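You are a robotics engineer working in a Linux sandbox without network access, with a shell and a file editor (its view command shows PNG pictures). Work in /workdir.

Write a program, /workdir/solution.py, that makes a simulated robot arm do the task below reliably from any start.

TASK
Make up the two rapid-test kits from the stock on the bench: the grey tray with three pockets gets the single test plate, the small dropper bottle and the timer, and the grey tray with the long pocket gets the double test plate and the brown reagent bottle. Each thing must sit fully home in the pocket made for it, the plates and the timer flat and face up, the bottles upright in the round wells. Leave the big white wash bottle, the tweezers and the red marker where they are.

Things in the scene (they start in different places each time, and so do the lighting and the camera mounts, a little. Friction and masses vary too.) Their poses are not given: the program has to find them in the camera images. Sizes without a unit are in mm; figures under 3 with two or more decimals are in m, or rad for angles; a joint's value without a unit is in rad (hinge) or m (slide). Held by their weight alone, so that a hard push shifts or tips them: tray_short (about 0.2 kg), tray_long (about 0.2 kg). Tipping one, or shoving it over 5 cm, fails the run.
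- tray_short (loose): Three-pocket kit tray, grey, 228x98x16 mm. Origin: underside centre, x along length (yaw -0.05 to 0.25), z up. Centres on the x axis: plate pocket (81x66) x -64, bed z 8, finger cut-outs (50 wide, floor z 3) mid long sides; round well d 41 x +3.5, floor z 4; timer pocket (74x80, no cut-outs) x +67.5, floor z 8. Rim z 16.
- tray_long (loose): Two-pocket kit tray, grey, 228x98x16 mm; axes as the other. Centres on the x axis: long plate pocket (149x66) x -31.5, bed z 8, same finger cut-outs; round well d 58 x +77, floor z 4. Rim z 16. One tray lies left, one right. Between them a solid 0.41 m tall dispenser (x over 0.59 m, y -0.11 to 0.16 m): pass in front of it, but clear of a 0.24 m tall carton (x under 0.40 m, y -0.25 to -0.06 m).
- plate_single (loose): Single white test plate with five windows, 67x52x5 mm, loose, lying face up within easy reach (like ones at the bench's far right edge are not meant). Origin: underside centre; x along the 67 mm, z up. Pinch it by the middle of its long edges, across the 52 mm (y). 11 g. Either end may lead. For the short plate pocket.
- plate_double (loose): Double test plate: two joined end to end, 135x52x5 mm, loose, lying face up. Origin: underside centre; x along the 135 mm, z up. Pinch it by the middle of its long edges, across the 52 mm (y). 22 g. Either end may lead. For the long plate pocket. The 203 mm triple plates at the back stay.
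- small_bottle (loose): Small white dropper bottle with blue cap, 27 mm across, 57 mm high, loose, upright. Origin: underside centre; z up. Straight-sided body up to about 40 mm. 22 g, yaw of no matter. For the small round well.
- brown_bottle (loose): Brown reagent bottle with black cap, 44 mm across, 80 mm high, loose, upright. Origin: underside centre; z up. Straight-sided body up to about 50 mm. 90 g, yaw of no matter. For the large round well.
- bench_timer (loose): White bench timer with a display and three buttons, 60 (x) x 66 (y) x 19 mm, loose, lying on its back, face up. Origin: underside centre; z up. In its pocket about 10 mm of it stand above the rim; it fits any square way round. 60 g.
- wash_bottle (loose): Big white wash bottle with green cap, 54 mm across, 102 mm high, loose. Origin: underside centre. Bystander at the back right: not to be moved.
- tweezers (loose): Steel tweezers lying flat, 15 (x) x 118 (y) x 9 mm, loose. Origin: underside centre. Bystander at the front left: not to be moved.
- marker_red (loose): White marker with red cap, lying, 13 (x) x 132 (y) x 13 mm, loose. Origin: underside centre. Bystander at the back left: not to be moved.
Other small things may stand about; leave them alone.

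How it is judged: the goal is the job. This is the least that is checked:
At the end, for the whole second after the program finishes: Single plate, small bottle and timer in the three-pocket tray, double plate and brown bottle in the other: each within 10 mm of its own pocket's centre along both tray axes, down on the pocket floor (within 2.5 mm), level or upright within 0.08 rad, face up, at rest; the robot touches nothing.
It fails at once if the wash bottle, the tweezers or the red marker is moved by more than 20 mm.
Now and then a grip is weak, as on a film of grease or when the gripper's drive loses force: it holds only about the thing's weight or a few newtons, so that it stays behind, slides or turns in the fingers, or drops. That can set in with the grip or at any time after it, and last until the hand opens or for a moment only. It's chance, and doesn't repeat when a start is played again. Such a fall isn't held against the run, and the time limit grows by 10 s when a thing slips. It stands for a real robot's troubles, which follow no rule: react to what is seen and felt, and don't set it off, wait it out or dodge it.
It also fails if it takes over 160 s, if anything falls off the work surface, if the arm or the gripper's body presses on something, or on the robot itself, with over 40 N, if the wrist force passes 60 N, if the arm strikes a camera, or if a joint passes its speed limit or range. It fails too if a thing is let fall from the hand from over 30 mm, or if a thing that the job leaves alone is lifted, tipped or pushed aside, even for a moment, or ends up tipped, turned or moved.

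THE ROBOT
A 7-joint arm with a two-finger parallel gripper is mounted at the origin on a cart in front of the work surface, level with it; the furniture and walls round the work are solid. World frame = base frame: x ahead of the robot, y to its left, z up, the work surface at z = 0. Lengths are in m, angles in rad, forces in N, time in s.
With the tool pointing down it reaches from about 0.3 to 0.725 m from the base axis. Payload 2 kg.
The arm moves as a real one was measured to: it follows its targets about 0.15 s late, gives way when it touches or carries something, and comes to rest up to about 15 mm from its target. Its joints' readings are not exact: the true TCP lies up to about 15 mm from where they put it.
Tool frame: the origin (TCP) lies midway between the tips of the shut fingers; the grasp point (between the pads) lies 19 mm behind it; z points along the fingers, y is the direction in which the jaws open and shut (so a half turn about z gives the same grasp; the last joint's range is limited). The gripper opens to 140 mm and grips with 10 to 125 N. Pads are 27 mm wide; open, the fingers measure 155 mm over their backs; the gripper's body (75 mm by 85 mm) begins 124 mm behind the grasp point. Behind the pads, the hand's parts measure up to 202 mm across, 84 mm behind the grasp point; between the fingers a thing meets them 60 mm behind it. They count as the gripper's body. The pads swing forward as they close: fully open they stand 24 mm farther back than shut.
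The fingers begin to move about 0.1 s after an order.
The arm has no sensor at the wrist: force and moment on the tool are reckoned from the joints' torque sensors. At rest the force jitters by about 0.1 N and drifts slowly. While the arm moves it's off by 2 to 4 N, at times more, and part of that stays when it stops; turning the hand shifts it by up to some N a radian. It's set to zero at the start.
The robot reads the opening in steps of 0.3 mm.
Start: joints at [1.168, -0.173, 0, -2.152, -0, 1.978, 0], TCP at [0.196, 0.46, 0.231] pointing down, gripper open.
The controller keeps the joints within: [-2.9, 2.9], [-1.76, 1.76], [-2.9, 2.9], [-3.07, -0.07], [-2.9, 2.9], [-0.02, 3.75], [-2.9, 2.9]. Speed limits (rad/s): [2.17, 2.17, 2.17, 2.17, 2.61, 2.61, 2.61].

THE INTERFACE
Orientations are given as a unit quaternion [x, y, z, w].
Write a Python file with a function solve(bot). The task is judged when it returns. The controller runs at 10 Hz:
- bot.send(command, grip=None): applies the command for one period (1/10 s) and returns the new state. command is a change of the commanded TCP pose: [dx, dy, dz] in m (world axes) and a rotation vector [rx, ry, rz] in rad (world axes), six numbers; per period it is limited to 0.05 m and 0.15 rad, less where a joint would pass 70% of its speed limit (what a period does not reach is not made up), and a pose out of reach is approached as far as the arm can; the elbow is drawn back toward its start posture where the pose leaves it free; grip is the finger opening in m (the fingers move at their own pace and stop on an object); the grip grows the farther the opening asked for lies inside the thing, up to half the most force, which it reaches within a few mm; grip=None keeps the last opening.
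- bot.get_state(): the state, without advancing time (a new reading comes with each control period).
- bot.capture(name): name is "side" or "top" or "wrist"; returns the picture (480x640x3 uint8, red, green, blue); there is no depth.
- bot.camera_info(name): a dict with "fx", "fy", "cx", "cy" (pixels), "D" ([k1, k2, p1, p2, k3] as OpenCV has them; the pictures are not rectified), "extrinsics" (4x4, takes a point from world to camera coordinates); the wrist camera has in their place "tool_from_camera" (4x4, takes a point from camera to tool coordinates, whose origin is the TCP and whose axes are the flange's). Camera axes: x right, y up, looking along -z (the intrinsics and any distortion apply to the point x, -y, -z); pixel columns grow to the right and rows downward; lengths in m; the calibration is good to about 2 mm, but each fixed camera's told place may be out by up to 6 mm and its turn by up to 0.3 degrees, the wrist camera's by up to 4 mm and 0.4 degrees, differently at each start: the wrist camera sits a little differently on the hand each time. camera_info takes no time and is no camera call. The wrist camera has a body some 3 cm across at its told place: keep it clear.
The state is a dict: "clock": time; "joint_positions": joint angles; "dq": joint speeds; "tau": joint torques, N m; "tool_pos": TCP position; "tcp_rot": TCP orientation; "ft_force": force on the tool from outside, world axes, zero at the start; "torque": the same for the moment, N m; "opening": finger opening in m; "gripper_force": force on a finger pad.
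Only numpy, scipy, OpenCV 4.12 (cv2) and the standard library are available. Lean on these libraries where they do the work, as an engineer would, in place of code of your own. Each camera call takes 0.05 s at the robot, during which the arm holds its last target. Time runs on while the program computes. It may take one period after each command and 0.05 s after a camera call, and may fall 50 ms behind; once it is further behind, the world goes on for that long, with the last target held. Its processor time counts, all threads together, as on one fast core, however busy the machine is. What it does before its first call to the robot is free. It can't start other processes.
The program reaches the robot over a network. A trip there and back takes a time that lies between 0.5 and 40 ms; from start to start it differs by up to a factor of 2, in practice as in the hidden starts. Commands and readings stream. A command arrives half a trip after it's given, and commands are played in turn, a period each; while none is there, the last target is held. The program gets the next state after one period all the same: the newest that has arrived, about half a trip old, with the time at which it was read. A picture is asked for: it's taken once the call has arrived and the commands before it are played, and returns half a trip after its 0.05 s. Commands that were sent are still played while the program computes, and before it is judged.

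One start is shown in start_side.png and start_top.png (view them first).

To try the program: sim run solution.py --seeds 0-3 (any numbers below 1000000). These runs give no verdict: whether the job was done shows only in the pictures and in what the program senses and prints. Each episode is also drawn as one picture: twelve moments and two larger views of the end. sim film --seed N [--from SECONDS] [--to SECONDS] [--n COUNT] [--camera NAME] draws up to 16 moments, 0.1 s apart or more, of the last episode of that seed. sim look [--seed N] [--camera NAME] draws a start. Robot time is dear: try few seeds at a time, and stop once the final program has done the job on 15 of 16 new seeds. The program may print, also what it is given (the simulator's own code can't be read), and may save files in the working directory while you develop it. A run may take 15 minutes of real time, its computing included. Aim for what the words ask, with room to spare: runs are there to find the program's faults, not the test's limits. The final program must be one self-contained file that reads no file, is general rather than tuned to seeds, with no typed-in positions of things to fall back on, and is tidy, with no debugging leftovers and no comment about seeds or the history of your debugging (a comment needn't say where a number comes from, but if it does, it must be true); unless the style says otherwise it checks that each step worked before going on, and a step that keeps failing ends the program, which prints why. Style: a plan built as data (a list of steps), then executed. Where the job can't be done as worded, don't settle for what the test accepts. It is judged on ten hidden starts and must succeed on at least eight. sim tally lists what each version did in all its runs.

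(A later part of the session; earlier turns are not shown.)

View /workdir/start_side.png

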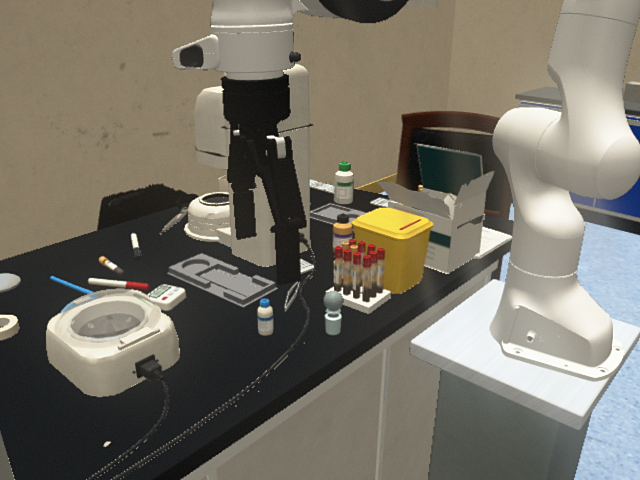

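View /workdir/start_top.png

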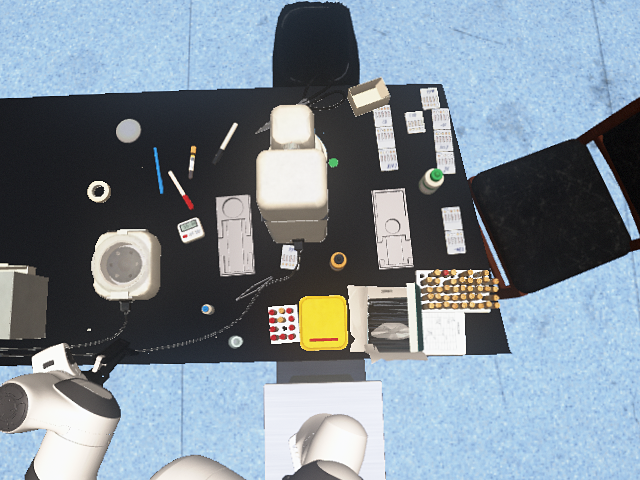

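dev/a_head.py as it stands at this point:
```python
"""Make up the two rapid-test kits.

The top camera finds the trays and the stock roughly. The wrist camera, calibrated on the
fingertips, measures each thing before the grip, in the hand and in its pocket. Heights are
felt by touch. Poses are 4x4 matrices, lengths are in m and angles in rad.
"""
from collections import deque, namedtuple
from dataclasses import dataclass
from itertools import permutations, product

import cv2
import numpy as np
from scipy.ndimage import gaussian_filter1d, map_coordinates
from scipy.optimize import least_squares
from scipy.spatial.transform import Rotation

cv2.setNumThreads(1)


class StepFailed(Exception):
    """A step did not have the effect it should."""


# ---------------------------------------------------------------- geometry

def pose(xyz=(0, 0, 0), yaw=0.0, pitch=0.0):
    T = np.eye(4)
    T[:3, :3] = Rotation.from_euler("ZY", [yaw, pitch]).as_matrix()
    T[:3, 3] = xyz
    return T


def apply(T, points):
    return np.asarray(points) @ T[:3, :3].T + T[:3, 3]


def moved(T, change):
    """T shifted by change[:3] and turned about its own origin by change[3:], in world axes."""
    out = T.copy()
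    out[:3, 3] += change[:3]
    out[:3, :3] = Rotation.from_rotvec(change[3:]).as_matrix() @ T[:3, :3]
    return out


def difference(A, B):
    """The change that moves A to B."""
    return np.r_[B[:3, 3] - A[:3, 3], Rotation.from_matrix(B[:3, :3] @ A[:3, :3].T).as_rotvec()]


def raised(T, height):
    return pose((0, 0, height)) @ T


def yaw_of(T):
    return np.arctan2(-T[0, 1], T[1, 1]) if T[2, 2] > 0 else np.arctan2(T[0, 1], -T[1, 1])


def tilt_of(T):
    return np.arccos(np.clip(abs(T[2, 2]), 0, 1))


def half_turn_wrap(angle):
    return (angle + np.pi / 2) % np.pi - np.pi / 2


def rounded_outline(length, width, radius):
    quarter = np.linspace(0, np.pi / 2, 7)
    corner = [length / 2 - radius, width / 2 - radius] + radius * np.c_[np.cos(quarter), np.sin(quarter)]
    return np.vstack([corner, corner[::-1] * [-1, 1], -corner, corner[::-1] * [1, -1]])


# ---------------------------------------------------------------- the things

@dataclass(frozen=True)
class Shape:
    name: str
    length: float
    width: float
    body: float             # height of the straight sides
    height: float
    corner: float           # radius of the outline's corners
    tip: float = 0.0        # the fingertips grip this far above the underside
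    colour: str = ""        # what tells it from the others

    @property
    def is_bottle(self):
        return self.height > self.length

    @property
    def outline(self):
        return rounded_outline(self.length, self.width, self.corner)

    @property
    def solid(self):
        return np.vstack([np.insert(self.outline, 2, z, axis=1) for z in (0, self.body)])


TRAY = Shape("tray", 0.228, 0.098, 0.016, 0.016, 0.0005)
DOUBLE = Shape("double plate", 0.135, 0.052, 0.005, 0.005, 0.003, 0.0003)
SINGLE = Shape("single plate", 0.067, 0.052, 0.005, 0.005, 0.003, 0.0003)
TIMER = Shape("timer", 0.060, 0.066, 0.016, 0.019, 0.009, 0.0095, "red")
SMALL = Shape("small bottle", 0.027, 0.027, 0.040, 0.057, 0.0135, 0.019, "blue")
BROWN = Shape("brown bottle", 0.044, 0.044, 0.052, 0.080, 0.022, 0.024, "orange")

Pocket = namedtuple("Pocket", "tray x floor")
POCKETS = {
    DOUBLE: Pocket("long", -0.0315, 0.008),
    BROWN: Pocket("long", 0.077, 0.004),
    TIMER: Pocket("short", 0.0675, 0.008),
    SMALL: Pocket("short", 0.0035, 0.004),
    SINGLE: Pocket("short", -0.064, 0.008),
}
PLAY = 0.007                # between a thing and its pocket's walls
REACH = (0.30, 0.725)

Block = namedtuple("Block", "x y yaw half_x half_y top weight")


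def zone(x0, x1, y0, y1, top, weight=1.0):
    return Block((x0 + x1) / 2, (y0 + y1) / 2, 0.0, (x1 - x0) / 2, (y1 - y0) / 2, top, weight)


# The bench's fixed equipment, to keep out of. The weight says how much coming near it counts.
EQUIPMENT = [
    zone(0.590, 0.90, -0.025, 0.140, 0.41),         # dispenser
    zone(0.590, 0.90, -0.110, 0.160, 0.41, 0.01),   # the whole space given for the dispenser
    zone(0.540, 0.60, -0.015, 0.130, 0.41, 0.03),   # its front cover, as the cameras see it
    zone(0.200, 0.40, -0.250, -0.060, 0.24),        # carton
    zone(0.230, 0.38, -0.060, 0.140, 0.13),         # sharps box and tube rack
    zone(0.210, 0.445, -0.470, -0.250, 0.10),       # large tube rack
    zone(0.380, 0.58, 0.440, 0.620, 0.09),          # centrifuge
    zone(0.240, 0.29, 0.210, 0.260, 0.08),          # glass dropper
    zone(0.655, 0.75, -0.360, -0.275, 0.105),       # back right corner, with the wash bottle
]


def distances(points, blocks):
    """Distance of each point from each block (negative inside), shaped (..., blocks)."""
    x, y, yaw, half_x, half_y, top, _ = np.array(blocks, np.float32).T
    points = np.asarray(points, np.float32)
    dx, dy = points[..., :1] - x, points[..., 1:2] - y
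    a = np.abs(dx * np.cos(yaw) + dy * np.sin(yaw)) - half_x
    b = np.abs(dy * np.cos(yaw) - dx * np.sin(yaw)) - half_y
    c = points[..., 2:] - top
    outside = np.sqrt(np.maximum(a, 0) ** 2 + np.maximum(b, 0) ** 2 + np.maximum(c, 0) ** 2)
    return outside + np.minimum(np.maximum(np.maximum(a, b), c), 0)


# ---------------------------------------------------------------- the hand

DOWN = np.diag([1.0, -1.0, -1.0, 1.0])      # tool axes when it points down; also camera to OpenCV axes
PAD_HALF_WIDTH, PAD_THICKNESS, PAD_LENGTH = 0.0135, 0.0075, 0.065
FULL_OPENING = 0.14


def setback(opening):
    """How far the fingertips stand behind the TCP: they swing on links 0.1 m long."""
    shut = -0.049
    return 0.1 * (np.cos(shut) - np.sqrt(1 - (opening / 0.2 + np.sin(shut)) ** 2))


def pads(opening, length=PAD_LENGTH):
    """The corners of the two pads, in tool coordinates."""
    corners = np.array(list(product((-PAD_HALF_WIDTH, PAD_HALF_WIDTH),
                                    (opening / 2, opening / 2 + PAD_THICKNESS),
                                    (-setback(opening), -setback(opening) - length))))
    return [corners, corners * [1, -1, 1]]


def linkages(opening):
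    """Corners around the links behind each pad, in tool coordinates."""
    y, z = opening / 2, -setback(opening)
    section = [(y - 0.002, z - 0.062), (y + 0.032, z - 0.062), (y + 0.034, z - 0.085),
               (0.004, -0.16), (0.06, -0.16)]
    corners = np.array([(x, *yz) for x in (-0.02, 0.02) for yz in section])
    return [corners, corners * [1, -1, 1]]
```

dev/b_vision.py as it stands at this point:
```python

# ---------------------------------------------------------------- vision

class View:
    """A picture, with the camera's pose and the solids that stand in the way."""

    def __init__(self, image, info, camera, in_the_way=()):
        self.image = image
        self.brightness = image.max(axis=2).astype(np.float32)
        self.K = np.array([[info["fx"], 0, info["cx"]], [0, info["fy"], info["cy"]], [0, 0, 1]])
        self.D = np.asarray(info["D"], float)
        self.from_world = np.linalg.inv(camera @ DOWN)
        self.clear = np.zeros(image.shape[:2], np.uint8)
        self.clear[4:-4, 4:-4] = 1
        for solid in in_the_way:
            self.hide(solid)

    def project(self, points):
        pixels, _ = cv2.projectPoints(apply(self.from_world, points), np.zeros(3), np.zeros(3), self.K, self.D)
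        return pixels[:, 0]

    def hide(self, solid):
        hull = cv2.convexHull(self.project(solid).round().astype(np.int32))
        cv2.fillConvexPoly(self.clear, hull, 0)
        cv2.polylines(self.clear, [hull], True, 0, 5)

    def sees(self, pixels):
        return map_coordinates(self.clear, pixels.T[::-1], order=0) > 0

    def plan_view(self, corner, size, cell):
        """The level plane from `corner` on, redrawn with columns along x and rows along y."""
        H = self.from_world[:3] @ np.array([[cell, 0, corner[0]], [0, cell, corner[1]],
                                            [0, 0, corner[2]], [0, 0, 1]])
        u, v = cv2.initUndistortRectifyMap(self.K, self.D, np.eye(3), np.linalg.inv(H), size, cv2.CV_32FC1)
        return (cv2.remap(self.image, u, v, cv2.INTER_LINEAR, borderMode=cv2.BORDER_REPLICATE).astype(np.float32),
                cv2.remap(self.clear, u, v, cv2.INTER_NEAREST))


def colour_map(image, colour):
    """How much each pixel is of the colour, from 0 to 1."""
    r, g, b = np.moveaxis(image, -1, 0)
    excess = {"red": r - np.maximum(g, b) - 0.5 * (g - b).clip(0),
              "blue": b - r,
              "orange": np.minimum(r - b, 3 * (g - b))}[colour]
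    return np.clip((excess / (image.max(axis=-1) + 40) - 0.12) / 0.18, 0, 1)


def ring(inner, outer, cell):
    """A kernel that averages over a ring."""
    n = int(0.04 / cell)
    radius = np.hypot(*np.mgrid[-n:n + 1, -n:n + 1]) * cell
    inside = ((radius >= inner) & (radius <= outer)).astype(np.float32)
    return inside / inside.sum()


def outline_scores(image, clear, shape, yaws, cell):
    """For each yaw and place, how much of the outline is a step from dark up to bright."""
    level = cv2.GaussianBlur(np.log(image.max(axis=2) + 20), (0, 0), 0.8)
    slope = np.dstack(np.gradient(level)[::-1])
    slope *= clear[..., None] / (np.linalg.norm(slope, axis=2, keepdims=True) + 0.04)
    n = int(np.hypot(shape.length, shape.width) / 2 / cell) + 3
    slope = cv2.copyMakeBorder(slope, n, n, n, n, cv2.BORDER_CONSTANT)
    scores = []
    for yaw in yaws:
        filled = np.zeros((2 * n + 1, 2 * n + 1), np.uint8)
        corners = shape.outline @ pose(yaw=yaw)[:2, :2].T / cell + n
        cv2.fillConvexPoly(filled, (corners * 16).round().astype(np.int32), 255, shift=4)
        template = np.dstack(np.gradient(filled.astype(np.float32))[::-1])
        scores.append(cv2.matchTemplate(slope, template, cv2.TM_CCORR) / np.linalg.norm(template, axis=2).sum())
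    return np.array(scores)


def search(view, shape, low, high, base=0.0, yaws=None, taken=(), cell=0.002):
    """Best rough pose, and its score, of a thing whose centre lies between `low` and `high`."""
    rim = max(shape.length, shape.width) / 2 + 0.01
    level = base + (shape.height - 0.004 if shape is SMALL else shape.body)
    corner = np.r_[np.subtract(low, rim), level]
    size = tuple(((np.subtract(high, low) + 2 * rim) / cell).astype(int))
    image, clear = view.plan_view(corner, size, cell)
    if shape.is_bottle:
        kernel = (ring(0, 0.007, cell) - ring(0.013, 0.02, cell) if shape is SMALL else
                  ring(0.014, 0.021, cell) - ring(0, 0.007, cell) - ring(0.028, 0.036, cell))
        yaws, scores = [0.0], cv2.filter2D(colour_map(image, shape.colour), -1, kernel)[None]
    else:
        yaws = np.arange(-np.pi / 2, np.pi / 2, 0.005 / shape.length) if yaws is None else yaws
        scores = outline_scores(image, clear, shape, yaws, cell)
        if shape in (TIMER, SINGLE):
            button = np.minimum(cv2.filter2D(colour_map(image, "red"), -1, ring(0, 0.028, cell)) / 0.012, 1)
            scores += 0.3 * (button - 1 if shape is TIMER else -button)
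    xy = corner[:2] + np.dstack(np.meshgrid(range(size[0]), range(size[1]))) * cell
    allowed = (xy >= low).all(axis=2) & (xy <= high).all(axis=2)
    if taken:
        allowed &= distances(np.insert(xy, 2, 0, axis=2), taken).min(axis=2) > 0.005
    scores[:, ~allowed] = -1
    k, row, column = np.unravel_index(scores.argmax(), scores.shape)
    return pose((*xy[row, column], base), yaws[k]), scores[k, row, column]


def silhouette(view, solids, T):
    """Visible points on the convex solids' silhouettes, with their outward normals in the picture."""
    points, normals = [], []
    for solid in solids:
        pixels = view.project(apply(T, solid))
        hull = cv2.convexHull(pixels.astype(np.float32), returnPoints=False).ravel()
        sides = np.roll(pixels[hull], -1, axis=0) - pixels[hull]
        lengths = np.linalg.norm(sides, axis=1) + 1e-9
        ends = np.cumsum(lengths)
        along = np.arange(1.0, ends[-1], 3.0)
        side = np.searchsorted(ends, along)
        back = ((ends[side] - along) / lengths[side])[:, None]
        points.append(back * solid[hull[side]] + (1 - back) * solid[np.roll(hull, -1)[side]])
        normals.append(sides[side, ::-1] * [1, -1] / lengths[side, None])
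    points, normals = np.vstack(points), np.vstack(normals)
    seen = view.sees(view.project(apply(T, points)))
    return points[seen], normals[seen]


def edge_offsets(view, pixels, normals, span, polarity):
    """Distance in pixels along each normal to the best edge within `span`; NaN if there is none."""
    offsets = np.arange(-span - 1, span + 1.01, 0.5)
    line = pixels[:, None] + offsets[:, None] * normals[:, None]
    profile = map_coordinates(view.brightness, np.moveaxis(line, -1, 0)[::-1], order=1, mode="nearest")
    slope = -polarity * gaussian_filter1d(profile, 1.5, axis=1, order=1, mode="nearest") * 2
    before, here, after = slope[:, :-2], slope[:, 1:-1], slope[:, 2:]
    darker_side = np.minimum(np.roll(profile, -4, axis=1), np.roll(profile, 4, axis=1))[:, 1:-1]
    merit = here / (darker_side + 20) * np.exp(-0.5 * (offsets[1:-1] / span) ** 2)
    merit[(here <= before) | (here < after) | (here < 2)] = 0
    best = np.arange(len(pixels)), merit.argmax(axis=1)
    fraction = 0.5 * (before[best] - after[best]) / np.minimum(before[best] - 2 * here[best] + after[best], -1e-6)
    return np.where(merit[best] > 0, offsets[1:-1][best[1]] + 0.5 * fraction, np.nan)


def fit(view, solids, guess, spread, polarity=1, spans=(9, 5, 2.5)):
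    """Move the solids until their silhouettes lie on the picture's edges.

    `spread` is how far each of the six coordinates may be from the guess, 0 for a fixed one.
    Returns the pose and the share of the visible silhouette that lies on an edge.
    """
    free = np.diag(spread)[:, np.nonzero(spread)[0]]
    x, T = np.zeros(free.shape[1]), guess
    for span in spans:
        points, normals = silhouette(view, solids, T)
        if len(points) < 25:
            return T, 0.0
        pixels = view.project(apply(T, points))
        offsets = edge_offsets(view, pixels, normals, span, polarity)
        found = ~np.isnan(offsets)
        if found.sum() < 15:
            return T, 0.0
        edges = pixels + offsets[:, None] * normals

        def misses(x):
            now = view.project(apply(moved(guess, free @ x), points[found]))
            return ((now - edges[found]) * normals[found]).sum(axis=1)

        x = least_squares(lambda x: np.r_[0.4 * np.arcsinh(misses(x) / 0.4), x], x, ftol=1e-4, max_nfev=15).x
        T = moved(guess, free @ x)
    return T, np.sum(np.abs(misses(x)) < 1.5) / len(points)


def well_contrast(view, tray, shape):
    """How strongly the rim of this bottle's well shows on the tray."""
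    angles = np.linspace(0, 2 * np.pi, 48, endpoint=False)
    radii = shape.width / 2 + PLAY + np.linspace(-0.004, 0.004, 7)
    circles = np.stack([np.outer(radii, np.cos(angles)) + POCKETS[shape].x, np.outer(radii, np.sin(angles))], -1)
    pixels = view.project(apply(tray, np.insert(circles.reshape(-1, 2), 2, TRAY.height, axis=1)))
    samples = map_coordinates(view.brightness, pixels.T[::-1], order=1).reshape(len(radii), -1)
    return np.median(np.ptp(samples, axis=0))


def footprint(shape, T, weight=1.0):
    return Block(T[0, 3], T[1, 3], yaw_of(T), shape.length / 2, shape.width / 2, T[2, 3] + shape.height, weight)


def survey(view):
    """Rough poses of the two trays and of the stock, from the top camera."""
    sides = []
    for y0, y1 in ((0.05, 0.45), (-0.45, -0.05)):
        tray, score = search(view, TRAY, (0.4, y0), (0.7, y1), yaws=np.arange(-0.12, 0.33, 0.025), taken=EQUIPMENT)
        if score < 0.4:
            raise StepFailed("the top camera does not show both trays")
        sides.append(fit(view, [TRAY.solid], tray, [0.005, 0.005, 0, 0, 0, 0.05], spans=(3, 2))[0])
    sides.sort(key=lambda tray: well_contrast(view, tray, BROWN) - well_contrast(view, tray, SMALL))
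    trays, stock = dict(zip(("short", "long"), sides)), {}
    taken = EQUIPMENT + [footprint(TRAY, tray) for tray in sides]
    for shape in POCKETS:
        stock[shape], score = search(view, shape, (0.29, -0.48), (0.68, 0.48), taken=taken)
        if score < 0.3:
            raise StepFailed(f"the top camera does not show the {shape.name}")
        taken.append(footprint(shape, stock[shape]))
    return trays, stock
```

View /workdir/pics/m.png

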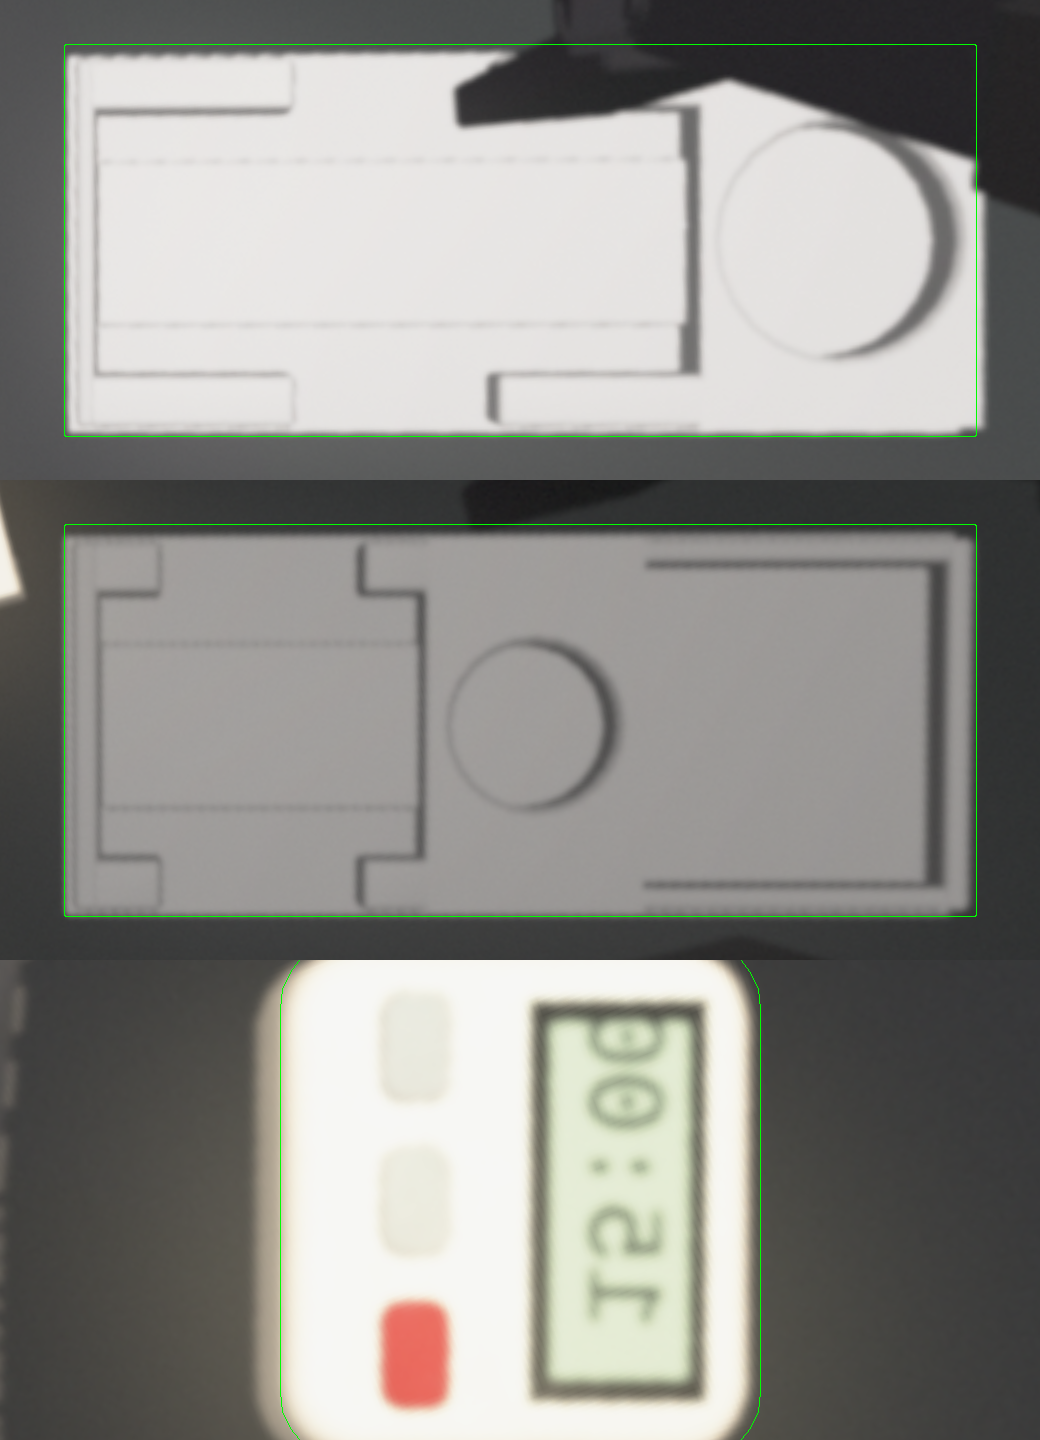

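```bash
cd /workdir; python3 - <<'E'
s=open('dev/a_head.py').read()
a=s.index('@dataclass(frozen=True)'); b=s.index('Pocket = namedtuple')
s=s[:a]+'''@dataclass(frozen=True)
class Shape:
    name: str
    length: float
    width: float
    height: float
    corner: float           # radius of the outline's corners
    sections: tuple         # the body's (height, inset from the outline), from the bottom up
    tip: float = 0.0        # the fingertips grip this far above the underside
    colour: str = ""        # what tells it from the others

    @property
    def is_bottle(self):
        return self.height > self.length

    @property
    def body(self):
        return self.sections[-1][0]

    def outline(self, inset=0.0):
        return rounded_outline(self.length - 2 * inset, self.width - 2 * inset, max(self.corner - inset, 0))

    @property
    def solid(self):
        return np.vstack([np.insert(self.outline(inset), 2, z, axis=1) for z, inset in self.sections])


TRAY = Shape("tray", 0.228, 0.098, 0.016, 0.0, ((0, 0), (0.003, 0), (0.016, 0.002)))
DOUBLE = Shape("double plate", 0.135, 0.052, 0.005, 0.003, ((0, 0), (0.005, 0)), 0.0003)
SINGLE = Shape("single plate", 0.067, 0.052, 0.005, 0.003, ((0, 0), (0.005, 0)), 0.0003)
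TIMER = Shape("timer", 0.060, 0.066, 0.019, 0.01, ((0.002, 0.0005), (0.014, 0.0005)), 0.0095, "red")
SMALL = Shape("small bottle", 0.027, 0.027, 0.057, 0.0135, ((0, 0), (0.040, 0)), 0.019, "blue")
BROWN = Shape("brown bottle", 0.044, 0.044, 0.080, 0.022, ((0, 0), (0.052, 0)), 0.024, "orange")

'''+s[b:]
s=s.replace('''(y - 0.002, z - 0.062), (y + 0.032, z - 0.062), (y + 0.034, z - 0.085),
               (0.004, -0.16), (0.06, -0.16)]''','''(y + 0.002, z - 0.066), (y + 0.028, z - 0.07), (y + 0.028, z - 0.085),
               (0.008, -0.16), (0.05, -0.16)]''').replace("(-0.02, 0.02) for yz","(-0.018, 0.018) for yz")
open('dev/a_head.py','w').write(s)
s=open('dev/b_vision.py').read().replace('shape.outline @','shape.outline() @')
open('dev/b_vision.py','w').write(s)
E
cat > dev/c_plan.py <<'E'

# ---------------------------------------------------------------- grips and routes

MARGIN = 0.025              # room wanted round the hand and what it holds
LEANS = (-0.06, 0.0, 0.06, 0.12, 0.18, 0.24)
CAMERA_RADIUS = 0.017


def hand_spheres(opening, camera):
    """Spheres (x, y, z, radius), in tool coordinates, that fill the hand and the wrist."""
    y, z = opening / 2, -setback(opening)
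    finger = np.array([(0, y, z - 0.012, 0.012), (0, y, z - 0.04, 0.013), (0, y + 0.012, z - 0.072, 0.02),
                       (0, 0.043 + 0.54 * y, -0.103, 0.02), (0, 0.043 + 0.2 * y, -0.135, 0.02)])
    wrist = [(0, 0, -0.17, 0.042), (0, 0, -0.215, 0.042), (0, 0, -0.27, 0.046), (0, 0, -0.32, 0.046),
             (0, 0, -0.38, 0.05), (0.05, 0.05, -0.27, 0.02), (*camera[:3, 3], CAMERA_RADIUS)]
    return np.vstack([finger, finger * [1, -1, 1, 1], wrist])


def load_spheres(shape, in_hand):
    """Points round the underside of a held thing, in tool coordinates."""
    outline = np.unique(shape.outline()[np.r_[0:28:7, 3:28:7, 6:28:7]], axis=0)
    edge = np.vstack([outline, outline * [0.5, 1], outline * [0, 1], outline * [1, 0]])
    return np.insert(apply(in_hand, np.insert(np.unique(edge, axis=0), 2, 0, axis=1)), 3, 0, axis=1)


def crowding(tools, spheres, blocks):
    """For each tool pose, how far the spheres and the forearm's end reach into the blocks' margins."""
    tools = np.asarray(tools)
    centres = np.einsum("nij,sj->nsi", tools[:, :3, :3], spheres[:, :3]) + tools[:, None, :3, 3]
    wrist = tools[:, :3, 3] - 0.351 * tools[:, :3, 2]
    outward = wrist * [1, 1, 0] / np.linalg.norm(wrist[:, :2], axis=1, keepdims=True)
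    forearm = wrist - 0.088 * outward + 0.08 * np.cross([0, 0, 1], outward)
    centres = np.concatenate([centres, forearm[:, None]], axis=1)
    gaps = (distances(centres, blocks) - np.r_[spheres[:, 3], 0.052].astype(np.float32)[:, None]).min(axis=1)
    return (np.maximum(1 - gaps / MARGIN, 0) ** 2) @ [block.weight for block in blocks]


def grip_pose(shape, lean):
    """The tool's pose in the thing's frame while it is held, with the wrist leaning back by `lean`."""
    tip = shape.tip + PAD_HALF_WIDTH * abs(np.sin(lean))
    forward = max((shape.tip + shape.body) / 2 - tip, 0) * np.tan(lean)
    return pose((forward, 0, tip), pitch=-lean) @ DOWN @ pose((0, 0, setback(shape.width)))


def approach_opening(shape):
    return shape.width + 0.022


def choose_grip(shape, source, pocket, blocks, camera):
    """The hand's yaw at the stock, its lean, and its yaw at the pocket, for the most room at both."""
    spheres = hand_spheres(approach_opening(shape), camera)
    ends = []
    for place in (source, pocket):
        if shape.is_bottle:
            yaws = np.arange(-0.6, 0.61, 0.15)
        else:
            yaws = [yaw for yaw in yaw_of(place) + np.pi * np.arange(-1, 2) if abs(yaw) < 1.9]
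        cost = np.array([crowding([pose(place[:3, 3], yaw) @ grip_pose(shape, lean) for yaw in yaws], spheres, blocks)
                         for lean in LEANS]) + 0.05 * np.square(yaws)
        ends.append((cost.min(axis=1), np.take(yaws, cost.argmin(axis=1))))
    (source_cost, source_yaws), (pocket_cost, pocket_yaws) = ends
    best = np.argmin(source_cost + pocket_cost + np.square(LEANS))
    return source_yaws[best], LEANS[best], pocket_yaws[best]


def route(start, end, spheres, blocks, height_cost):
    """A short, low and clear way from `start` to `end`, as changes to `start`.

    At stations along the straight way the hand may draw back, rise and turn; dynamic
    programming picks the cheapest chain of such detours.
    """
    whole = difference(start, end)
    count = max(int(np.linalg.norm(whole[:3]) / 0.03), 2)
    detours = np.array([(dx, 0, dz, 0, 0, turn) for dx, dz, turn in product(
        np.arange(-0.125, 0.04, 0.0125), np.arange(0, 0.13, 0.015), (-0.5, -0.25, 0))])
    scaled = detours * [1, 1, 1, 0, 0, 0.05] / 0.03
    effort = 0.1 * np.square(scaled[:, None] - scaled).sum(axis=2)
    turns = Rotation.from_rotvec(detours[:, 3:]).as_matrix()
    total, came_from = 0.1 * np.square(scaled).sum(axis=1), []
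    for share in np.arange(1, count) / count:
        station = moved(start, share * whole)
        tools = np.tile(station, (len(detours), 1, 1))
        tools[:, :3, :3] = turns @ station[:3, :3]
        tools[:, :3, 3] += detours[:, :3]
        near = [block for block, gap in zip(blocks, distances(station[:3, 3] * [1, 1, 0], blocks)) if gap < 0.25]
        total = total + height_cost * detours[:, 2] + (4 * crowding(tools, spheres, near) if near else 0)
        came_from.append((total[:, None] + effort).argmin(axis=0))
        total = (total[:, None] + effort).min(axis=0)
    chain = [np.abs(scaled).sum(axis=1).argmin()]
    for earlier in came_from[::-1]:
        chain.insert(0, earlier[chain[0]])
    return np.outer(np.arange(count + 1) / count, whole) + np.vstack([np.zeros(6), detours[chain]])

E
cat > dev/d_arm.py <<'E'

# ---------------------------------------------------------------- the arm

PERIOD = 0.1
GAIN = np.full(6, 0.25)                     # share of the tracking error made up each period
GAIN_TOUCHING = GAIN * [1, 1, 0, 1, 1, 1]
BUMP_FORCE = 22.0


class Arm:
    """Smooth moves that make up for the arm's lag and friction, and stop at a bump."""

    def __init__(self, bot):
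        self.bot = bot
        self.state = bot.get_state()
        self.goals = deque([self.pose] * 3, maxlen=3)
        self.watch = None                   # called after each period; may raise StepFailed

    @property
    def pose(self):
        T = pose(self.state["tool_pos"])
        T[:3, :3] = Rotation.from_quat(self.state["tcp_rot"]).as_matrix()
        return T

    @property
    def goal(self):
        return self.goals[-1]

    @property
    def opening(self):
        return self.state["opening"]

    def step(self, goal, grip=None, gain=GAIN):
        limit = np.repeat([0.008, 0.04], 3)
        error = np.clip(difference(self.pose, self.goals[0]), -limit, limit)    # it follows two periods late
        self.state = self.bot.send(difference(self.goal, goal) + gain * error, grip)
        self.goals.append(goal)
        if self.watch:
            self.watch()

    def hold(self, periods, grip=None, gain=GAIN):
        for _ in range(periods):
            self.step(self.goal, grip, gain)

    def follow(self, changes, speed, grip=None, gain=GAIN):
        """Pass through the changes to the present goal, starting and stopping gently."""
        start = self.goal
        steps = np.diff(changes, axis=0)
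        times = np.r_[0, np.cumsum(np.hypot(np.linalg.norm(steps[:, :3], axis=1) / speed,
                                            np.linalg.norm(steps[:, 3:], axis=1) / 0.9))]
        count = int(times[-1] / PERIOD) + 2
        ramp = 2 if count < 9 else 3
        clock = np.pad(np.linspace(0, times[-1], count), ramp, mode="edge")
        path = np.column_stack([np.interp(clock, times, column) for column in np.transpose(changes)])
        for change in gaussian_filter1d(path, ramp / 2, axis=0, mode="nearest", radius=ramp)[1:]:
            self.step(moved(start, change), grip, gain)
            if np.linalg.norm(self.state["ft_force"]) > BUMP_FORCE:
                self.back_off()
                raise StepFailed("the hand bumped into something")

    def move(self, target, speed=0.2, grip=None, gain=GAIN):
        self.follow([np.zeros(6), difference(self.goal, target)], speed, grip, gain)

    def back_off(self):
        force = self.state["ft_force"]
        self.step(moved(self.pose, np.r_[0.01 * force / np.linalg.norm(force), 0, 0, 0]), gain=0)
        self.hold(3, gain=0)

    def settle(self, tolerance=0.001):
        """Wait, for a while at most, until the tool rests near its goal."""
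        for _ in range(15):
            before = self.pose
            self.hold(1)
            error = difference(self.pose, self.goal) * [1, 1, 1, 0.1, 0.1, 0.1]
            if np.abs(error).max() < tolerance and np.abs(difference(before, self.pose)[:3]).max() < 0.0008:
                return

    def feel_down(self, depth, speed=0.02):
        """Sink until something pushes back, at most by `depth`. Returns whether it did."""
        floor = self.pose[2, 3] - depth
        forces = [self.state["ft_force"][2]]
        while self.pose[2, 3] > floor:
            before = self.pose[2, 3]
            self.step(raised(self.goal, -speed * PERIOD), gain=GAIN_TOUCHING)
            push = self.state["ft_force"][2] - np.median(forces)
            stalled = len(forces) > 3 and before - self.pose[2, 3] < 0.3 * speed * PERIOD
            if push > 12 or (stalled and push > 4) or self.pose[2, 3] - self.goal[2, 3] > 0.02:
                return True
            forces.append(self.state["ft_force"][2])
        return False

    def at_height(self, height):
        """The present goal, at another height."""
        return raised(self.goal, height - self.goal[2, 3])

E
cat > dev/e_task.py <<'E'

# ---------------------------------------------------------------- the job

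LOOK_OPENING = 0.11
TRAVEL_SPEED, CARRY_SPEED = 0.35, 0.22
ATTEMPTS = 4
Step = namedtuple("Step", "action shape")


class Kitter:
    """What is known of the bench, and the steps that the plan is made of."""

    def __init__(self, bot):
        self.bot = bot
        self.arm = Arm(bot)
        self.wrist = bot.camera_info("wrist")
        self.camera = self.calibrate_wrist()
        self.trays, self.things = survey(self.top_view())
        self.bench = 0.0                    # the bench's height, as last measured through the arm
        self.grip = None                    # yaw at the stock, lean, yaw at the pocket
        self.in_hand = None                 # the held thing's pose in tool coordinates

    # -- seeing

    def calibrate_wrist(self):
        """The wrist camera's pose on the tool, corrected so that the fingertips appear where they are."""
        told = np.asarray(self.wrist["tool_from_camera"])
        view = View(self.bot.capture("wrist"), self.wrist, told)
        shift, share = fit(view, pads(self.arm.opening, 0.03), np.eye(4), [0.004, 0.004, 0.004, 0, 0, 0.01],
                           polarity=-1, spans=(14, 7, 3, 2))
        return np.linalg.inv(shift) @ told if share > 0.35 else told

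    def top_view(self):
        info = self.bot.camera_info("top")
        return View(self.bot.capture("top"), info, np.linalg.inv(info["extrinsics"]))

    def wrist_view(self):
        image = self.bot.capture("wrist")
        self.arm.state = self.bot.get_state()
        tool, opening = self.arm.pose, self.arm.opening
        return View(image, self.wrist, tool @ self.camera,
                    [apply(tool, part) for part in pads(opening) + linkages(opening)])

    def measure(self, view, shape, guess, radius, turn):
        """The pose of a level thing near `guess`, and how well its outline fits."""
        yaws = yaw_of(guess) + np.arange(-turn, turn + 0.001, 0.003 / shape.length)
        rough, _ = search(view, shape, guess[:2, 3] - radius, guess[:2, 3] + radius, guess[2, 3], yaws, cell=0.0015)
        spread = [0.004, 0.004, 0.008, 0, 0, 0 if shape.is_bottle else 0.05]
        sight = rough[:3, 3] - np.linalg.inv(view.from_world)[:3, 3]
        fits = [fit(view, [shape.solid], moved(rough, np.r_[sight / sight[2] * dz, 0, 0, 0]), spread)
                for dz in (0, -0.008, 0.008)]
        found, share = max(fits, key=lambda result: result[1])
        LOG("measure", shape.name, share, found, guess, view, shape)
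        return found, share

    def measure_tray(self, view, shape):
        name = POCKETS[shape].tray
        tray, share = self.measure(view, TRAY, self.trays[name], 0.04, 0.06)
        if share < 0.5:
            raise StepFailed(f"the wrist camera does not find the {name} tray")
        self.trays[name] = tray

    def pocket(self, shape):
        pocket = POCKETS[shape]
        return self.trays[pocket.tray] @ pose((pocket.x, 0, pocket.floor))

    # -- moving

    def blocks(self, but=None):
        return (EQUIPMENT + [footprint(TRAY, tray) for tray in self.trays.values()]
                + [footprint(shape, T) for shape, T in self.things.items() if shape is not but])

    def travel(self, target, shape):
        """Go to `target` by a clear way: with the hand open, or low and slower while it holds `shape`."""
        if self.in_hand is None:
            spheres = hand_spheres(LOOK_OPENING, self.camera)
            self.arm.follow(route(self.arm.goal, target, spheres, self.blocks(), 0.2), TRAVEL_SPEED, LOOK_OPENING)
        else:
            spheres = np.vstack([hand_spheres(shape.width, self.camera), load_spheres(shape, self.in_hand)])
            self.arm.follow(route(self.arm.goal, target, spheres, self.blocks(shape), 1.5), CARRY_SPEED)

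    def watch_grip(self, shape):
        if self.arm.opening < shape.width - 0.005:
            self.arm.watch = None
            raise StepFailed(f"the {shape.name} slipped out of the fingers")

    # -- the steps

    def find(self, shape):
        """Hover over the thing and measure where it is."""
        rough = self.things[shape]
        self.grip = choose_grip(shape, rough, self.pocket(shape), self.blocks(shape), self.camera)
        yaw, lean, _ = self.grip
        hover = pose((*rough[:2, 3], self.bench), yaw) @ grip_pose(shape, lean)
        self.travel(raised(hover, max(shape.height + 0.02 - shape.tip, 0.045)), shape)
        self.arm.settle(0.003)
        found, share = self.measure(self.wrist_view(), shape, pose((*rough[:2, 3], self.bench), yaw), 0.04, 0.15)
        if share < 0.55:
            raise StepFailed(f"the wrist camera does not find the {shape.name}")
        self.things[shape] = found

    def grasp(self, shape):
        """Lower the fingers round the thing and close them; flat things are gripped by feel of the bench."""
        arm, thing = self.arm, self.things[shape]
        yaw, lean, _ = self.grip
        if not shape.is_bottle:
            yaw += half_turn_wrap(yaw_of(thing) - yaw)
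        grip, opening = grip_pose(shape, lean), approach_opening(shape)
        target = pose(thing[:3, 3], yaw) @ grip
        above = shape.height + 0.008 - shape.tip
        arm.move(raised(target, above), 0.1, opening)
        arm.settle(0.0015)
        if shape.is_bottle:
            arm.move(target, 0.08)
            arm.settle(0.0015)
        else:
            drop = shape.tip + (setback(opening) - setback(shape.width)) * np.cos(lean)
            if not arm.feel_down(above + drop + 0.02):
                raise StepFailed(f"the fingers find no bench beside the {shape.name}")
            self.bench = thing[2, 3] + arm.pose[2, 3] + drop - target[2, 3]
            LOG("touch", self.bench - thing[2, 3])
            arm.move(arm.at_height(arm.pose[2, 3] + drop), 0.1, gain=GAIN_TOUCHING)
            if shape is TIMER:
                arm.settle()
        arm.hold(1, shape.width + 0.006, GAIN_TOUCHING)
        arm.hold(5, shape.width - 0.012, 0)
        LOG("closed", arm.opening, arm.state["gripper_force"], difference(target, arm.pose))
        if abs(arm.opening - shape.width) > 0.004:
            raise StepFailed(f"the fingers did not close on the {shape.name}")
        rest = pose((*thing[:2, 3], thing[2, 3] if shape.is_bottle else self.bench), yaw)
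        self.in_hand = np.linalg.inv(arm.pose) @ rest
        self.in_hand[1, 3] = 0
        arm.watch = lambda: self.watch_grip(shape)

    def check_grip(self, shape):
        """Measure the thing in the hand; fail if it is not there. Returns the view."""
        view, tool = self.wrist_view(), self.arm.pose
        expected = tool @ self.in_hand
        found, share = fit(view, [shape.solid], expected, [0.003, 0.001, 0.002, 0.0, 0.03, 0.01])
        LOG("in hand", shape.name, share, found, expected, view, shape)
        view.hide(apply(found, shape.solid))
        return view

    def lift(self, shape):
        self.arm.move(raised(self.arm.goal, 0.04), 0.12)
        self.arm.hold(2)
        self.check_grip(shape)

    def seat_pose(self, shape):
        """The tool pose that sets the held thing into its pocket."""
        pocket, yaw = self.pocket(shape), self.grip[2]
        if not shape.is_bottle:
            yaw += half_turn_wrap(yaw_of(pocket) - yaw)
        return pose(pocket[:3, 3], yaw) @ np.linalg.inv(self.in_hand)

    def lookout(self, shape):
        """A tool pose over the tray from which the wrist camera sees its near end and both sides."""
        tray = self.trays[POCKETS[shape].tray]
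        back = max(POCKETS[shape].x + 0.005, 0) * tray[:3, 0]
        low = pose(-back) @ raised(self.seat_pose(shape), 0.035)
        spheres = np.vstack([hand_spheres(shape.width, self.camera), load_spheres(shape, self.in_hand)])
        heights = np.arange(0, 0.1, 0.01)
        cost = crowding([raised(low, height) for height in heights], spheres, self.blocks(shape)) + heights
        return raised(low, heights[cost.argmin()])

    def carry(self, shape):
        self.travel(self.lookout(shape), shape)
        self.arm.settle(0.003)
        self.measure_tray(self.check_grip(shape), shape)

    def insert(self, shape):
        """Lower the thing into its pocket until it is felt to stand on the floor, and let go."""
        arm, seat = self.arm, self.seat_pose(shape)
        above = TRAY.height - POCKETS[shape].floor + 0.008
        if np.linalg.norm(difference(arm.goal, seat)[:2]) > 0.03:
            self.travel(raised(seat, 0.035), shape)
        arm.move(raised(seat, above), 0.1)
        arm.settle()
        self.check_grip(shape)
        touched = arm.feel_down(above + 0.012)
        height = arm.pose[2, 3] - seat[2, 3]
        LOG("seat", touched, difference(seat, arm.pose))
        arm.step(arm.at_height(arm.pose[2, 3] - 0.002), gain=GAIN_TOUCHING)
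        arm.watch = None
        arm.hold(1, shape.width + 0.004, 0)
        arm.hold(3, approach_opening(shape), 0)
        self.in_hand = None
        self.things[shape] = self.pocket(shape)
        arm.move(raised(arm.goal, max(shape.height + 0.025 - shape.tip, 0.04)), 0.15)

    def inspect(self, shape):
        """Check that the thing lies in its pocket."""
        self.arm.hold(3, FULL_OPENING)
        view, pocket = self.wrist_view(), self.pocket(shape)
        found, share = fit(view, [shape.solid], pocket, [0.004, 0.004, 0.002, 0, 0, 0 if shape.is_bottle else 0.05])
        LOG("inspect", shape.name, share, found, pocket, view, shape)

    def recover(self, shape):
        LOG("recover", self.wrist_view(), self.top_view())
        raise SystemError


def make_plan(kitter):
    """The steps, with the things in the order that has the fewest carried over a standing bottle."""
    def detour(shape, other, other_done):
        ends = sorted((kitter.things[shape][1, 3], kitter.pocket(shape)[1, 3]))
        obstacle = kitter.pocket(other) if other_done else kitter.things[other]
        return other.height if ends[0] - 0.03 < obstacle[1, 3] < ends[1] + 0.03 and obstacle[0, 3] < 0.6 else 0

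    costs = {(first, later): detour(first, later, False) + detour(later, first, True)
             for first, later in permutations(POCKETS, 2)}
    order = min(permutations(POCKETS), key=lambda order: sum(
        costs[first, later] for i, first in enumerate(order) for later in order[i + 1:]))
    actions = (kitter.find, kitter.grasp, kitter.lift, kitter.carry, kitter.insert, kitter.inspect)
    return [Step(action, shape) for shape in order for action in actions]


def execute(kitter, plan):
    index = 0
    while index < len(plan):
        action, shape = plan[index]
        LOG("step", action.__name__, shape.name, kitter.arm.state["clock"], kitter.grip)
        try:
            action(shape)
            index += 1
        except StepFailed as failure:
            print(f"{action.__name__} {shape.name}: {failure}")
            kitter.recover(shape)


def solve(bot):
    kitter = Kitter(bot)
    execute(kitter, make_plan(kitter))
E
cat > dev/z_log.py <<'E'

import pickle, time, traceback
_L=[]; _S=[]
def LOG(tag,*a):
    np.set_printoptions(precision=1,suppress=True,linewidth=200)
    _L.append((tag,_S[-1][1]['clock'] if _S else 0,[x.__dict__ if isinstance(x,View) else x.name if isinstance(x,Shape) else x for x in a]))
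    if len(a)==6 and isinstance(a[4],View): print('   ',tag,a[0],'q%.2f'%a[1],a[2][:3,3]*1000,'d',difference(a[3],a[2])*1000)
    elif tag=='step': print('%5.1f'%a[2],a[0],a[1],np.round(a[3],2).tolist() if a[0]=='grasp' else '')
    else: print('   ',tag,*[x*1000 if isinstance(x,np.ndarray) else round(x,4) if isinstance(x,float) else x for x in a if not isinstance(x,View)])
class _B:
    def __init__(s,b): s.b=b
    def __getattr__(s,n): return getattr(s.b,n)
    def send(s,c,g=None):
        r=s.b.send(c,g); _S.append((np.array(c),r,g)); return r
_solve=solve
def solve(bot):
    try: _solve(_B(bot))
    except Exception: print(traceback.format_exc()[-900:])
    pickle.dump((_L,_S),open('data/run_%d.pkl'%time.time_ns(),'wb'))
E
cat > dev/go.sh <<'E'
#!/bin/bash
cd /workdir; cat dev/a_head.py dev/b_vision.py dev/c_plan.py dev/d_arm.py dev/e_task.py dev/z_log.py > dev/full.py
for s in "$@"; do sim run dev/full.py --seeds $s; mv data/run_*.pkl data/r$s.pkl; done
E
chmod +x dev/go.sh; dev/go.sh
cat > dev/t4.py <<'E'
import sys,pickle,time; sys.path.insert(0,'dev')
from full import *
np.set_printoptions(precision=0,suppress=True,linewidth=200)
class B:
    def __init__(s,k): s.d=pickle.load(open(f'data/s{k}.pkl','rb'))
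    def get_state(s): return s.d['s']
    def camera_info(s,n): return s.d[n][0]
    def capture(s,n): return s.d[n][1]
for k in map(int,sys.argv[1:]):
    K=Kitter(B(k)); print('seed',k)
    for st in make_plan(K)[::6]:
        sh=st.shape; g=K.grip=choose_grip(sh,K.things[sh],K.pocket(sh),K.blocks(sh),K.camera)
        G=grip_pose(sh,g[1]); K.in_hand=np.linalg.inv(G); A=pose(K.things[sh][:3,3],g[0])@G
        sp=np.vstack([hand_spheres(sh.width,K.camera),load_spheres(sh,K.in_hand)])
        t=time.time(); S=raised(A,0.04); r=route(S,K.lookout(sh),sp,K.blocks(sh),1.5); t=time.time()-t
        P=[moved(S,c) for c in r]
        def gap(Ts,sp,b):
            b=b._replace(weight=1); c=crowding(Ts,sp,[b]).max(); return 25*(1-c**.5)
        hs=hand_spheres(approach_opening(sh),K.camera)
        print(' %-13s'%sh.name,K.things[sh][:2,3]*1000,'->',K.pocket(sh)[:2,3]*1000,np.round(g,2).tolist(),'%.2fs'%t,'ends',np.array([gap([A,K.seat_pose(sh)],hs,b) for b in EQUIPMENT]),'way',np.array([gap(P,sp,b) for b in K.blocks(sh)]),'zmax %.0f'%(1000*max((p@K.in_hand)[2,3] for p in P)))
        if sh is DOUBLE and k==1: print(np.array([np.r_[p[:3,3],yaw_of(p)] for p in P]).T*1000)
        K.things[sh]=K.pocket(sh)
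E
python3 dev/t4.py 0 1 2 3 4 5 7 9
```

```text
seed 0
 brown bottle  [480.  80.] -> [ 653. -182.] [0.0, 0.18, 0.0] 0.03s ends [25. -9. 13. 25. 25. 25. 25. 25. 25.] way [25. 24. 18. 23. 25. 25. 25. 25. 25. 25. 23. 25. 25. 25. 25.] zmax 55
 double plate  [ 582. -352.] -> [ 546. -200.] [0.24, 0.12, 0.16] 0.02s ends [25. 25. 25. 25. 25. 25. 25. 25. 25.] way [25. 25. 25. 25. 25. 25. 25. 25.  1. 25. 25. 19. 25. 25. 25.] zmax 43
 timer         [571. 363.] -> [641. 228.] [0.18, 0.24, -0.05] 0.02s ends [  3. -17.  16.  25.  25.  25.   4.  25.  25.] way [25. 25. 22. 25. 25. 25. 25. 25. 25. 25. 25. 25. 25. 25. 25.] zmax 43
 single plate  [498. -43.] -> [510. 234.] [0.15, -0.06, -0.05] 0.04s ends [ 21.  -1. -18.  21.  25.  25.  25.  25.  25.] way [ 21.  -1. -17.  25.  25.  25.  25.  25.  25.  25.  25.  25.  25.  25.  25.] zmax 43
 small bottle  [364. 307.] -> [577. 231.] [0.0, 0.24, 0.0] 0.03s ends [25. 14. 25. 25. 25. 25. 25. 25. 25.] way [25. 21. 25. 25. 25. 25. 25. 25. 25. 23. 25. 25. 25. 25. 25.] zmax 40
seed 1
 small bottle  [470. -37.] -> [ 558. -198.] [-0.6, -0.06, 0.0] 0.02s ends [25. 17. 12. 23. 25. 25. 25. 25. 25.] way [25. 25. 16. 25. 25. 25. 25. 25. 25. 23. 25. 25. 25. 25. 25.] zmax 40
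 single plate  [488.  77.] -> [ 492. -213.] [-0.0, -0.06, 0.23] 0.04s ends [ 16.  16. -34.  17.  25.  25.  25.  25.  25.] way [ 16.  16. -34.  25.  25.  21.  25.  25.  25.  25.  25.  25.  25.  25.  20.] zmax 58
 timer         [353. 307.] -> [ 620. -183.] [0.35, 0.24, 0.23] 0.07s ends [25. -4. 25. 25. 25. 25. 25. 25. 25.] way [25. 25. 14. 22. 25. 25. 25. 25. 25. 25. 25. 25. 25. 25. 25.] zmax 93
 brown bottle  [568. 374.] -> [638. 254.] [0.6, 0.24, -0.15] 0.01s ends [25. 17. 25. 25. 25. 25. 19. 25. 25.] way [25. 25. 25. 25. 25. 25. 25. 25. 25. 25. 23. 25. 25. 25. 25.] zmax 40
 double plate  [ 562. -370.] -> [530. 246.] [0.39, 0.24, 0.07] 0.08s ends [25. 25. 25. 25. 25. 25. 25. 25. 25.] way [24. 10. -9. 25. 24. 25. 25. 25. 22. 25. 25. 19. 25. 25. 25.] zmax 86
[[ 563.  549.  547.  546.  544.  542.  528.  514.  512.  511.  509.  495.  481.  479.  477.  476.  474.  485.  496.  519.  530.]
 [-369. -339. -308. -277. -246. -215. -185. -154. -123.  -92.  -61.  -31.    0.   31.   62.   92.  123.  154.  185.  216.  246.]
 [  41.   42.   57.   72.   87.   87.   87.   87.   88.   88.   88.   73.   58.   43.   44.   44.   44.   44.   44.   44.   44.]
 [ 392.  376.  360.  344.  328.  312.  296.  280.  264.   -2. -267. -283.  -49.  -65.  -81.  -97. -113.  121.  105.   89.   73.]]
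seed 2
 brown bottle  [498. -48.] -> [ 650. -201.] [-0.45, 0.18, -0.3] 0.02s ends [25.  6. 10. 25. 25. 25. 25. 25. 25.] way [25. 17. 13. 25. 25. 25. 25. 25. 25. 25. 23. 25. 25. 25. 25.] zmax 55
 double plate  [ 568. -362.] -> [ 541. -197.] [-0.02, 0.12, -0.04] 0.02s ends [25. 25. 25. 20. 25. 25. 25. 25. 25.] way [25. 25. 25. 25. 25. 25. 25. 25. 19. 25. 25. 25. 25. 25. 25.] zmax 105
 timer         [369. 309.] -> [631. 232.] [0.1, 0.24, -0.02] 0.03s ends [  6. -14.  17.  25.  25.  25.  25.  25.  25.] way [25. 25. 24. 25. 25. 25. 25. 25. 25. 25. 25. 25. 25. 25. 25.] zmax 43
 single plate  [494.  75.] -> [499. 235.] [-0.0, 0.24, -0.02] 0.02s ends [25. 25. 25. 25. 25. 25. 25. 25. 25.] way [25. 25. 12. 25. 25. 25. 25. 25. 25. 25. 25. 25. 25. 25. 25.] zmax 43
 small bottle  [580. 371.] -> [567. 234.] [0.45, 0.24, 0.0] 0.02s ends [25. 24. 25. 25. 25. 25. 23. 25. 25.] way [25. 25. 25. 25. 25. 25. 25. 25. 25. 23. 25. 25. 25. 25. 25.] zmax 40
seed 3
 brown bottle  [480. -54.] -> [653. 227.] [0.6, -0.06, 0.6] 0.03s ends [19. -1. -0. 24. 25. 25. 25. 25. 25.] way [21.  1.  0. 25. 25. 25. 25. 25. 25. 25. 23. 25. 25. 25. 25.] zmax 40
 timer         [361. 317.] -> [ 632. -213.] [0.18, 0.24, 0.07] 0.08s ends [25. 19. 25. 25. 25. 25. 25. 25. 17.] way [25. 25. 16. 22. 25. 25. 25. 25. 25. 25. 25. 25. 25. 25. 25.] zmax 81
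 double plate  [ 574. -364.] -> [545. 223.] [0.1, 0.24, 0.04] 0.08s ends [25. 25. 13. 25. 25. 25. 25. 25. 25.] way [ 25.   8. -11.  22.  25.  25.  25.  25.  13.  25.  25.  19.  25.  25.  25.] zmax 86
 single plate  [476.  62.] -> [ 501. -223.] [0.07, -0.06, 0.07] 0.04s ends [ 24.  24. -26.  24.  25.  25.  25.  25.  25.] way [ 24.  24. -26.  24.  25.  24.  25.  25.  25.  25.  25.  25.  25.  25.  25.] zmax 57
 small bottle  [566. 365.] -> [ 568. -218.] [0.45, 0.24, 0.0] 0.07s ends [25. 25. 25. 25. 25. 25. 25. 25. 25.] way [25. 25. 20. 24. 25. 25. 25. 25. 25. 23. 24. 25. 25. 25. 25.] zmax 69
seed 4
 brown bottle  [490.  92.] -> [ 639. -203.] [0.0, 0.18, -0.15] 0.04s ends [25. 10. 25. 25. 25. 25. 25. 25. 25.] way [25. 25. 16. 24. 25. 25. 25. 25. 25. 25. 23. 25. 24. 25. 25.] zmax 55
 double plate  [ 558. -346.] -> [ 530. -203.] [0.06, -0.06, -0.0] 0.02s ends [25. 25. 25. 25. 25. 25. 25. 25. 25.] way [25. 25. 25. 25. 25. 25. 25. 25. 25. 25. 25. 19. 25. 25. 25.] zmax 43
 timer         [481. -37.] -> [642. 236.] [0.18, -0.06, -0.03] 0.04s ends [  9. -11.  -9.   8.  25.  25.  25.  25.  25.] way [20.  4. -6. 25. 25. 25. 25. 25. 25. 25. 25. 25. 25. 25. 25.] zmax 43
 small bottle  [366. 305.] -> [578. 237.] [0.0, 0.24, 0.0] 0.03s ends [25. 18. 25. 25. 25. 25. 25. 25. 25.] way [25. 24. 25. 25. 25. 25. 25. 25. 25. 23. 25. 25. 25. 25. 25.] zmax 40
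 single plate  [582. 367.] -> [510. 239.] [-0.0, -0.06, -0.03] 0.02s ends [25. 11. 25. 25. 25. 25. -2. 25. 25.] way [25. 11. 25. 25. 25. 25. 23. 25. 25. 25. 25. 25. 25. 25. 20.] zmax 43
seed 5
 brown bottle  [500. -46.] -> [651. 236.] [-0.45, 0.18, -0.45] 0.03s ends [25.  8.  8. 25. 25. 25. 25. 25. 25.] way [25. 25. 11. 25. 25. 25. 25. 25. 25. 25. 23. 25. 25. 25. 25.] zmax 55
 timer         [495.  83.] -> [ 617. -205.] [0.26, 0.24, 0.03] 0.04s ends [25.  9. 25. 25. 25. 25. 25. 25. 25.] way [25. 25. 10. 23. 25. 25. 25. 25. 25. 25. 25. 25. 25. 25. 25.] zmax 83
 double plate  [ 554. -354.] -> [543. 240.] [-0.05, 0.24, -0.04] 0.08s ends [25. 25. 25. 25. 25. 25. 25. 25. 25.] way [22. 21. -3. 23. 22. 25. 25. 25. 25. 25. 25. 19. 25. 25. 25.] zmax 86
 small bottle  [362. 317.] -> [ 553. -207.] [0.0, 0.18, 0.0] 0.07s ends [25. 25. 25. 25. 25. 25. 25. 25. 25.] way [25. 25. 25. 25. 25. 25. 25. 25. 25. 23. 25. 25. 25. 25. 25.] zmax 54
 single plate  [570. 365.] -> [ 486. -209.] [-0.0, -0.06, 0.03] 0.08s ends [25. 25. 25. 11. 25. 25. -3. 25. 25.] way [25. 25. 14. 25. 25. 25. 24. 25. 25. 25. 25. 25. 25. 25. 25.] zmax 123
seed 7
 timer         [481.  73.] -> [ 626. -194.] [0.01, 0.24, 0.02] 0.04s ends [25. -2. 25. 25. 25. 25. 25. 25. 25.] way [25. 24. 13. 24. 25. 25. 25. 25. 25. 25. 25. 25. 25. 25. 25.] zmax 95
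 small bottle  [482. -55.] -> [ 562. -196.] [-0.6, 0.12, 0.0] 0.02s ends [25. 25. 15. 21. 25. 25. 25. 25. 25.] way [25. 25. 10. 24. 25. 25. 25. 25. 25. 23. 25. 25. 25. 25. 25.] zmax 40
 single plate  [364. 312.] -> [ 494. -197.] [-0.0, -0.06, 0.02] 0.08s ends [25. 25. 25. 16. 25. 25. 25. 25. 25.] way [25. 25. 18. 23. 23. 25. 25. 25. 25. 25. 25. 25. 25. 25. 21.] zmax 58
 brown bottle  [568. 366.] -> [642. 256.] [0.6, 0.18, 0.0] 0.02s ends [25. 15. 25. 25. 25. 25. 24. 25. 25.] way [25. 19. 25. 25. 25. 25. 25. 25. 25. 25. 23. 25. 25. 25. 25.] zmax 40
 double plate  [ 564. -354.] -> [536. 234.] [0.17, 0.24, 0.2] 0.09s ends [25. 25. 21. 25. 25. 25. 25. 25. 25.] way [25.  6. -9. 22. 21. 25. 25. 25. 21. 25. 25. 19. 25. 23. 25.] zmax 86
seed 9
 brown bottle  [504.  90.] -> [657. 250.] [-0.15, 0.18, -0.15] 0.02s ends [25. 13. 20. 25. 25. 25. 25. 25. 25.] way [25.  8. 13. 25. 25. 25. 25. 25. 25. 25. 23. 25. 25. 25. 25.] zmax 40
 timer         [371. 305.] -> [ 643. -181.] [0.35, 0.24, 0.18] 0.07s ends [ 25. -10.  25.  25.  25.  25.  25.  25.  15.] way [25. 17. 12. 22. 25. 25. 25. 25. 25. 25. 25. 25. 25. 25. 25.] zmax 73
 double plate  [ 576. -368.] -> [552. 226.] [-0.02, 0.24, 0.22] 0.08s ends [25. 24. 10. 25. 25. 25. 25. 25. 25.] way [25. 10. -6. 20. 20. 25. 25. 25. 11. 24. 25. 19. 25. 25. 25.] zmax 86
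 single plate  [488. -49.] -> [ 514. -205.] [-0.15, -0.06, 0.18] 0.02s ends [25. 24. -2.  8. 25. 25. 25. 25. 25.] way [25. 20. -1. 18. 25. 25. 25. 25. 25. 25. 25. 25. 25. 25. 25.] zmax 43
 small bottle  [590. 373.] -> [ 580. -193.] [0.6, 0.24, 0.15] 0.07s ends [25. 25. 25. 25. 25. 25. 25. 25. 25.] way [25. 25. 13. 25. 25. 25. 25. 25. 25. 23. 24. 25. 25. 25. 25.] zmax 54
```

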